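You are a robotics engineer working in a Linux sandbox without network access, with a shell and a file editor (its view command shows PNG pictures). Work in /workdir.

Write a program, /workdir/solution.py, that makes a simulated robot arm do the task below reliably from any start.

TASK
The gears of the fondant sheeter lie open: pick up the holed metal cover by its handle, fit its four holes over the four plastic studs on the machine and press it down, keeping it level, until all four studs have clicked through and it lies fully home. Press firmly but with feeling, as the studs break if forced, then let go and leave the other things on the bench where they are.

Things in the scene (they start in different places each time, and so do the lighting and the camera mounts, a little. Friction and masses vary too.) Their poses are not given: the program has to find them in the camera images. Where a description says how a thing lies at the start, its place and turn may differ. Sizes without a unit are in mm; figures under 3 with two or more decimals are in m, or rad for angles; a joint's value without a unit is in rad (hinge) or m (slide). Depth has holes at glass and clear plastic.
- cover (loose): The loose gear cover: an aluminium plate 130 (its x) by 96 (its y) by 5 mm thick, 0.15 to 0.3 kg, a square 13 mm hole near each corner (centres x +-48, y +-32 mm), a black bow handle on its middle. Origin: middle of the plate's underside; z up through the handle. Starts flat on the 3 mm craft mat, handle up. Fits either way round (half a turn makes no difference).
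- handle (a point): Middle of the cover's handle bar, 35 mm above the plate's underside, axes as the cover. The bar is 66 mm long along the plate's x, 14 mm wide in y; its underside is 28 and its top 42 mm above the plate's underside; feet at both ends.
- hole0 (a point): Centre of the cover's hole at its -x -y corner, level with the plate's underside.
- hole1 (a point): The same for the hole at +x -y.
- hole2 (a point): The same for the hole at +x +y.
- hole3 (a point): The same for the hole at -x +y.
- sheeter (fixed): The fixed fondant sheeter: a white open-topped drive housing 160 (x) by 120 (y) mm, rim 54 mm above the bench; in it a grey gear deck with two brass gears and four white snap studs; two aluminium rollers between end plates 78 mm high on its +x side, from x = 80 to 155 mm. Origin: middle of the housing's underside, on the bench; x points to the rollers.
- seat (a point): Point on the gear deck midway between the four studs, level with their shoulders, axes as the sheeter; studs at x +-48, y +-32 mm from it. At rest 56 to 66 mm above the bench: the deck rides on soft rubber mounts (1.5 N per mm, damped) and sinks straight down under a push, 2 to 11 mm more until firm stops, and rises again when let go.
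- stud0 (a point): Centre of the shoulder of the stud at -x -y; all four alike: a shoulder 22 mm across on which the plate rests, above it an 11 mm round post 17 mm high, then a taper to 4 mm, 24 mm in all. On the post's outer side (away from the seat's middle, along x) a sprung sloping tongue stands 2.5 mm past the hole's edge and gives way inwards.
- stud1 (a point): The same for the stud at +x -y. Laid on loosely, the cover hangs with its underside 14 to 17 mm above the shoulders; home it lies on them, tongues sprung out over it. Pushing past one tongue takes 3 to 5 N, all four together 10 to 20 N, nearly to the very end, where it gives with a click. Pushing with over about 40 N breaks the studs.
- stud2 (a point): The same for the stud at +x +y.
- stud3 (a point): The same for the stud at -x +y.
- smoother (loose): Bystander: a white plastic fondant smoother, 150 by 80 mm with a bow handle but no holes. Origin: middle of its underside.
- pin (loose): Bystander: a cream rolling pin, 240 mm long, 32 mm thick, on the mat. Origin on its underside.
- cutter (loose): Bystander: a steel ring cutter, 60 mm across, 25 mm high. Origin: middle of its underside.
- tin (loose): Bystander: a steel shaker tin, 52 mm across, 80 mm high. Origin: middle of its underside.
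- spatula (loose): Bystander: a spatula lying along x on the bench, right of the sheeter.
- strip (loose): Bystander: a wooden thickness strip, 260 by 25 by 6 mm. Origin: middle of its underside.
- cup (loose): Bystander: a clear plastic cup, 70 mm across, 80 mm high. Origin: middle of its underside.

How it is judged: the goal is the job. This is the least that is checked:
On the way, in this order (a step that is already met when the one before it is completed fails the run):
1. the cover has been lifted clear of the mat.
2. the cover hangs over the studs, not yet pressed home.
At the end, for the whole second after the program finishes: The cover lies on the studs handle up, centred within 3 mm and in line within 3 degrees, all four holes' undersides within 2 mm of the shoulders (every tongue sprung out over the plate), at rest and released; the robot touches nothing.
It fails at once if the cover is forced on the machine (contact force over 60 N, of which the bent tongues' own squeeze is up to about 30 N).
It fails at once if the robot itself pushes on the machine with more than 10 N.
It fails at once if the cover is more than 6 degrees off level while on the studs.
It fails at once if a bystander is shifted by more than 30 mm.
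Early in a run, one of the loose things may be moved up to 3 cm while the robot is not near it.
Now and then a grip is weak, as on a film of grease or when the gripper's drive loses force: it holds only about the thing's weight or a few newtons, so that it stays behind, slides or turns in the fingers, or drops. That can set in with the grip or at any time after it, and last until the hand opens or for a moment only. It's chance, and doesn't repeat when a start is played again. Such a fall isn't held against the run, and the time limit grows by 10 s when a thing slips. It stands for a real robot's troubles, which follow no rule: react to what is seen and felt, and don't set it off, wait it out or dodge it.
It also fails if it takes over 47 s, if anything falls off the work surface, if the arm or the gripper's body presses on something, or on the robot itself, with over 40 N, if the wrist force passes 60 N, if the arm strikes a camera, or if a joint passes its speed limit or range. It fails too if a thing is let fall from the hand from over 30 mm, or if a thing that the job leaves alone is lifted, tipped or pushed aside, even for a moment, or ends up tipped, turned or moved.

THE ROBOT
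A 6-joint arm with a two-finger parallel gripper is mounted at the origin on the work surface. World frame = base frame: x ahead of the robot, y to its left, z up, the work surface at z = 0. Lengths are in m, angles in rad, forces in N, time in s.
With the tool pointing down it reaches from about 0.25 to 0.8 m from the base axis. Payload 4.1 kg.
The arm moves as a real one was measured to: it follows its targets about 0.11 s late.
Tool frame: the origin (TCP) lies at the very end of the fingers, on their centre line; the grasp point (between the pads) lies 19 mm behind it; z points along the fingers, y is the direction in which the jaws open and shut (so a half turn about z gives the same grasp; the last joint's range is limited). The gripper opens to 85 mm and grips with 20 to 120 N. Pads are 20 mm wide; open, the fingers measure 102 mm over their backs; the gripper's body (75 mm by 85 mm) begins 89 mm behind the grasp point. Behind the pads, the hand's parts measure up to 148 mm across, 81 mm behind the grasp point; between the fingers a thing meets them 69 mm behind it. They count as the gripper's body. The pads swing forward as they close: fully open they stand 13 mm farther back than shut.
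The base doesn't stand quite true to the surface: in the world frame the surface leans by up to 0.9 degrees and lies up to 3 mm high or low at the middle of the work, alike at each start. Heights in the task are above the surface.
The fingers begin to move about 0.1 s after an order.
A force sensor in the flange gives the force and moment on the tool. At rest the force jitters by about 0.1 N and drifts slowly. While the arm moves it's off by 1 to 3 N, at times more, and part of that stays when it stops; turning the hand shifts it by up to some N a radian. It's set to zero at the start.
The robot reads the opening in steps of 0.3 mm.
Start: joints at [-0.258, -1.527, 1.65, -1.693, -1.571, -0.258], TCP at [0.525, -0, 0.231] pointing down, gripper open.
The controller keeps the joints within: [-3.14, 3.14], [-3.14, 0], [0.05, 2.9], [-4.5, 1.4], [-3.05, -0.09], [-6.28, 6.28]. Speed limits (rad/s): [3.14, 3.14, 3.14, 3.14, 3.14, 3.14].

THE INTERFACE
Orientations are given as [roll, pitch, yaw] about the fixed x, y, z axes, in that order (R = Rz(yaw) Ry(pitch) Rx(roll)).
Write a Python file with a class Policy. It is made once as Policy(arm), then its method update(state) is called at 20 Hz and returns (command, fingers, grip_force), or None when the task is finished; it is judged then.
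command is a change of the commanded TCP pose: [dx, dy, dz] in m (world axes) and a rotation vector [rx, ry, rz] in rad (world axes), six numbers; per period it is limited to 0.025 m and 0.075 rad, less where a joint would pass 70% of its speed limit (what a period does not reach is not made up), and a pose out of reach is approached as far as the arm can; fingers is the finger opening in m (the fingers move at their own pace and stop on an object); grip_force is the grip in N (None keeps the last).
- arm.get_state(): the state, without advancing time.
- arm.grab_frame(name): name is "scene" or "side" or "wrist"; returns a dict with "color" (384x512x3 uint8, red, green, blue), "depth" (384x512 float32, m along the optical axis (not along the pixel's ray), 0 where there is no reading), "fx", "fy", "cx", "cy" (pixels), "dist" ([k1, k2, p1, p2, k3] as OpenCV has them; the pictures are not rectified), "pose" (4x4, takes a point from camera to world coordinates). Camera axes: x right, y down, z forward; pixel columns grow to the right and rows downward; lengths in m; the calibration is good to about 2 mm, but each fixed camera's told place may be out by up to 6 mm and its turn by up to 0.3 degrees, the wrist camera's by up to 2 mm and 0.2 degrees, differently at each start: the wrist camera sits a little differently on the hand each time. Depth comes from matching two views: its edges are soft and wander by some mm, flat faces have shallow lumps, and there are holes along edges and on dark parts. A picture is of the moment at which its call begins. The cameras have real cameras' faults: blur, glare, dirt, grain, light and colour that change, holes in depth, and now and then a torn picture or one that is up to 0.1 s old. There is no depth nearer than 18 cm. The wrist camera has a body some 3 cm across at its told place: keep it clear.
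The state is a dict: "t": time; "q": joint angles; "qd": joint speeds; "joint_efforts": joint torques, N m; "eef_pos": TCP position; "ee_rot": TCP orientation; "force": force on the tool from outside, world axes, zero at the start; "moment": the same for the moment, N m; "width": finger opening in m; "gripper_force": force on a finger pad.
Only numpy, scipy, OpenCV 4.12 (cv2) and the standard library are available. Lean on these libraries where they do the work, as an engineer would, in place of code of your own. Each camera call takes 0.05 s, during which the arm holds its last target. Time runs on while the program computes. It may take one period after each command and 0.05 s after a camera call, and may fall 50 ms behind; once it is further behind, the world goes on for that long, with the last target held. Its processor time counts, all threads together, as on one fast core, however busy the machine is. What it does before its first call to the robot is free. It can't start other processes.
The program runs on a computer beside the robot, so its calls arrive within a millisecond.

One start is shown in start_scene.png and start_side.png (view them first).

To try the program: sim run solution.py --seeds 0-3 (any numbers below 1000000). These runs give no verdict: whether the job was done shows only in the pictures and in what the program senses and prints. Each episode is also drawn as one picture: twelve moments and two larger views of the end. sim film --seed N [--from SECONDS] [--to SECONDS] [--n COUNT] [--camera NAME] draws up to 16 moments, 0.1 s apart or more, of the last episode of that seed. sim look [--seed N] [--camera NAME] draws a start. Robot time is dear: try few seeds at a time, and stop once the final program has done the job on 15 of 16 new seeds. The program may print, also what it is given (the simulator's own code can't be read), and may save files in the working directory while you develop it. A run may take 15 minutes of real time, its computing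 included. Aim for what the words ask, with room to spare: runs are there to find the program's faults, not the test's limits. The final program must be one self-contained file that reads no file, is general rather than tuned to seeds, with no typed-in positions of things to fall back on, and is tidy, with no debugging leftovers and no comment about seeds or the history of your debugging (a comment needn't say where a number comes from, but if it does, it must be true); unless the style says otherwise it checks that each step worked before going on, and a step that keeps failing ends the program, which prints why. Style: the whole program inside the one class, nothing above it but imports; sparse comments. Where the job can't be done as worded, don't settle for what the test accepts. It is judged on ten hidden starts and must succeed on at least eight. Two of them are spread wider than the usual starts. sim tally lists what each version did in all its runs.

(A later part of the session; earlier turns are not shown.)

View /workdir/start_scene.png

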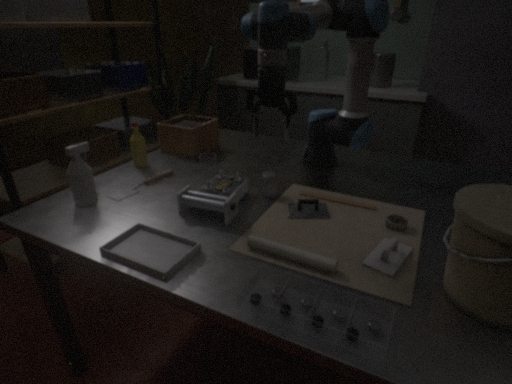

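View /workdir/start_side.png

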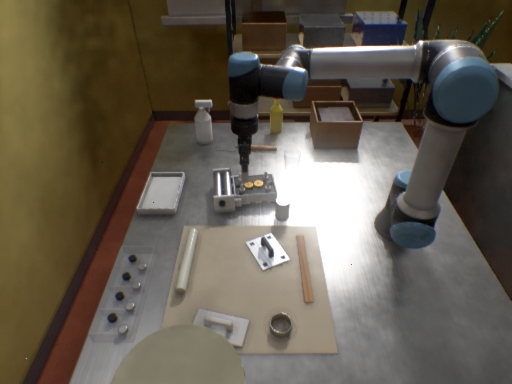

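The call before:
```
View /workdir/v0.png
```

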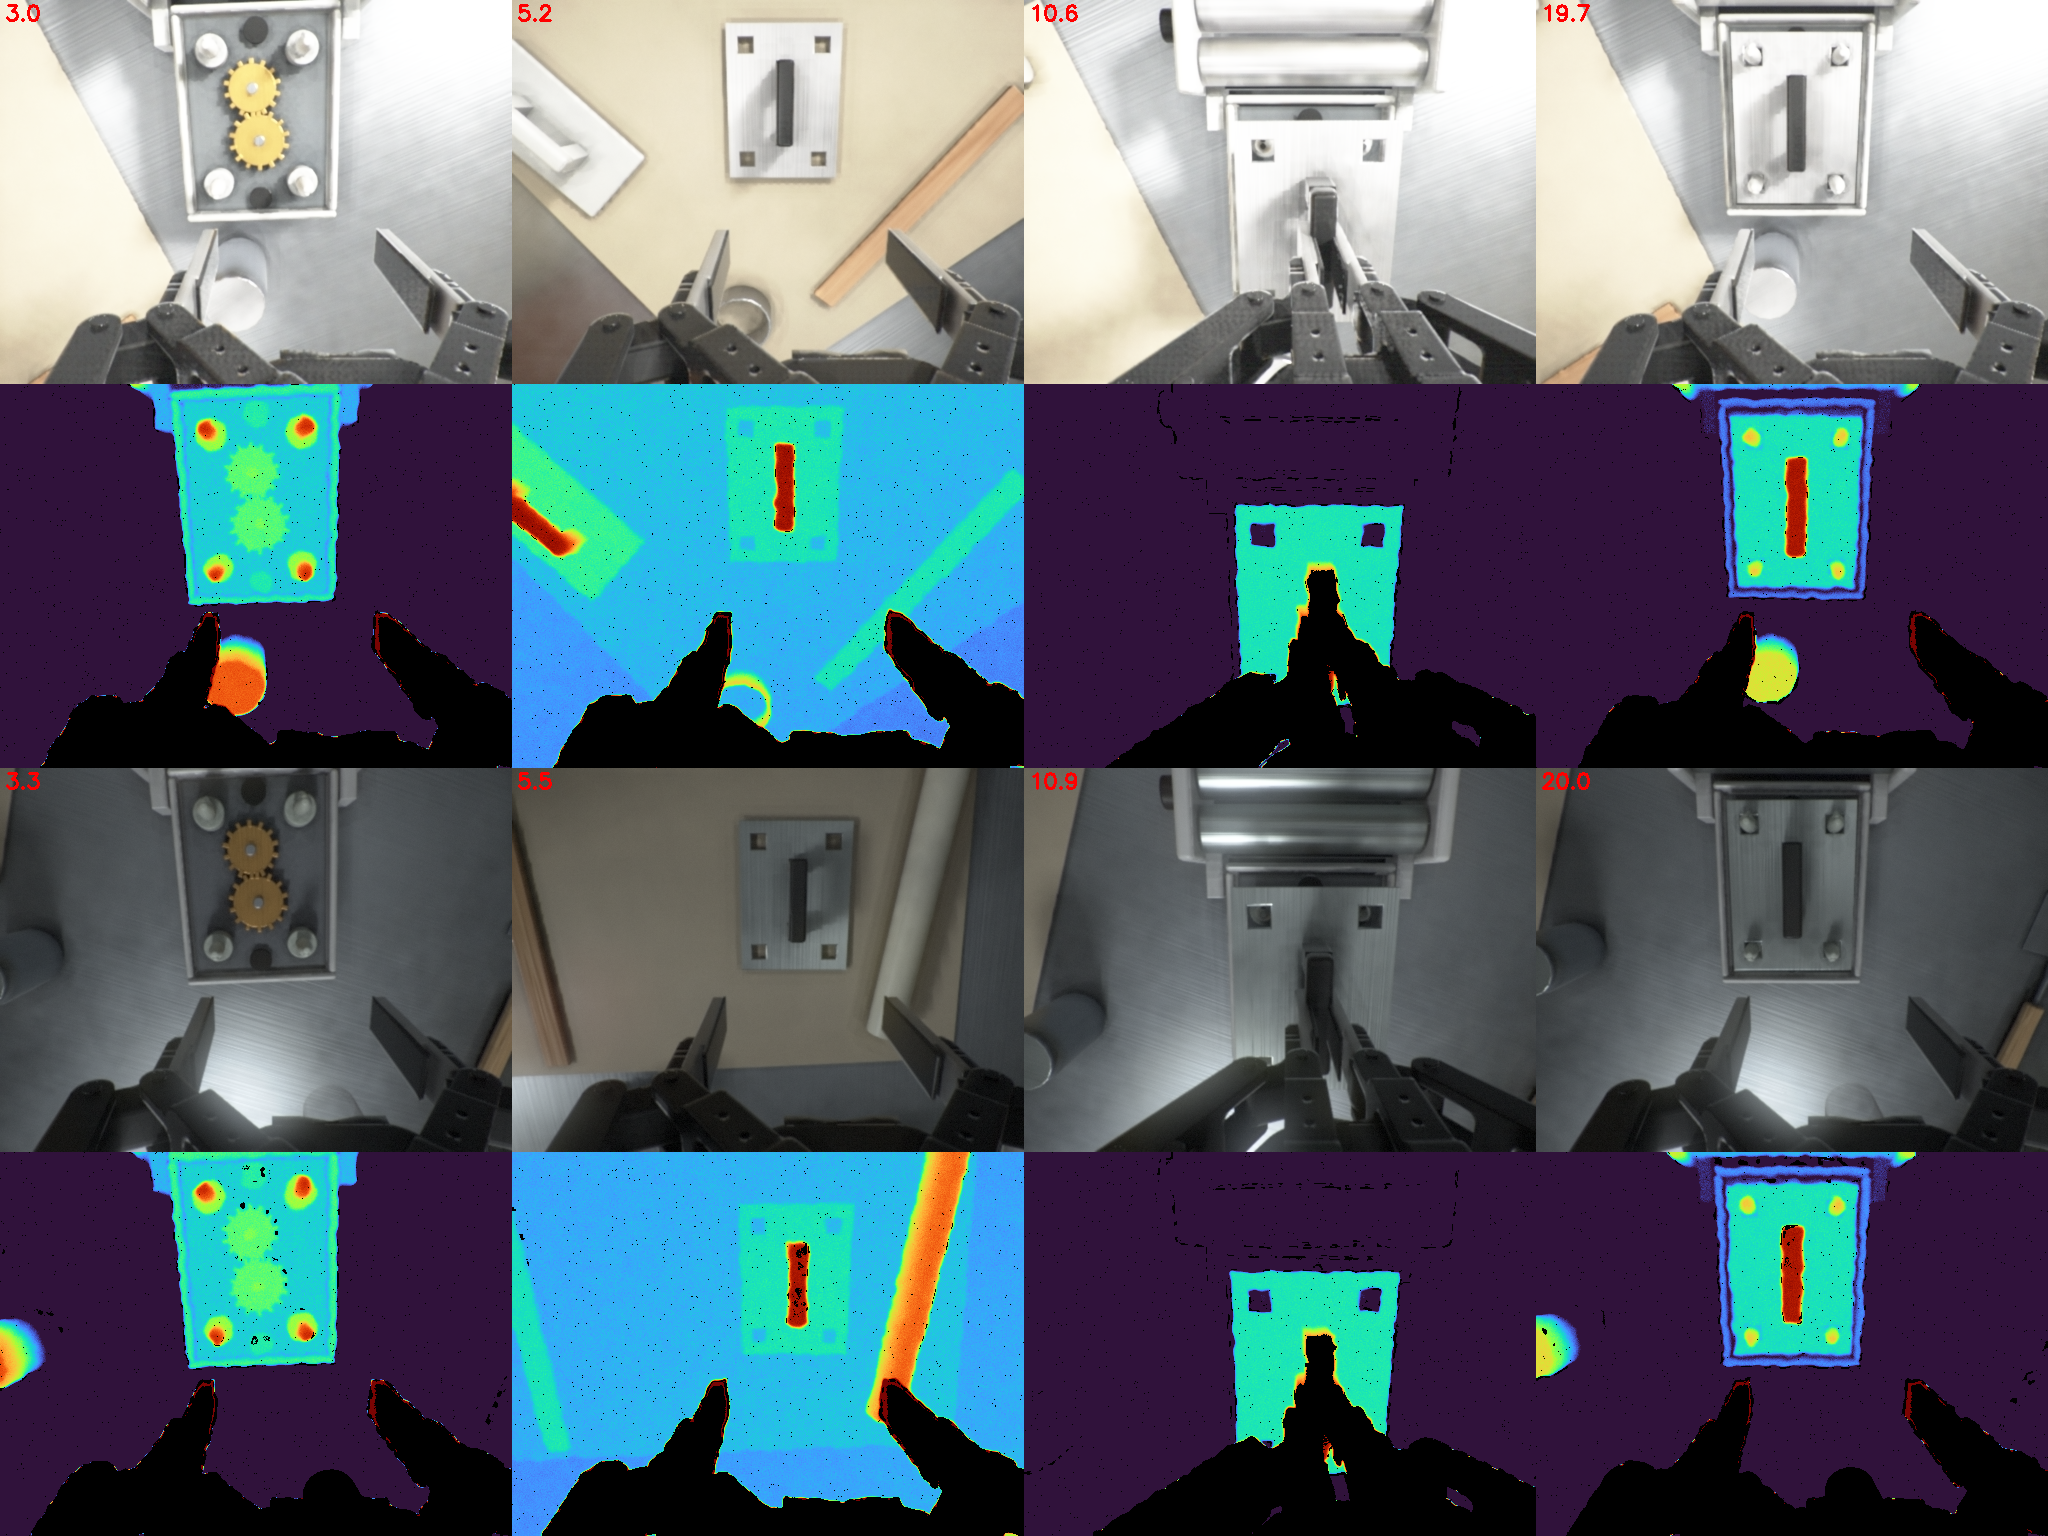

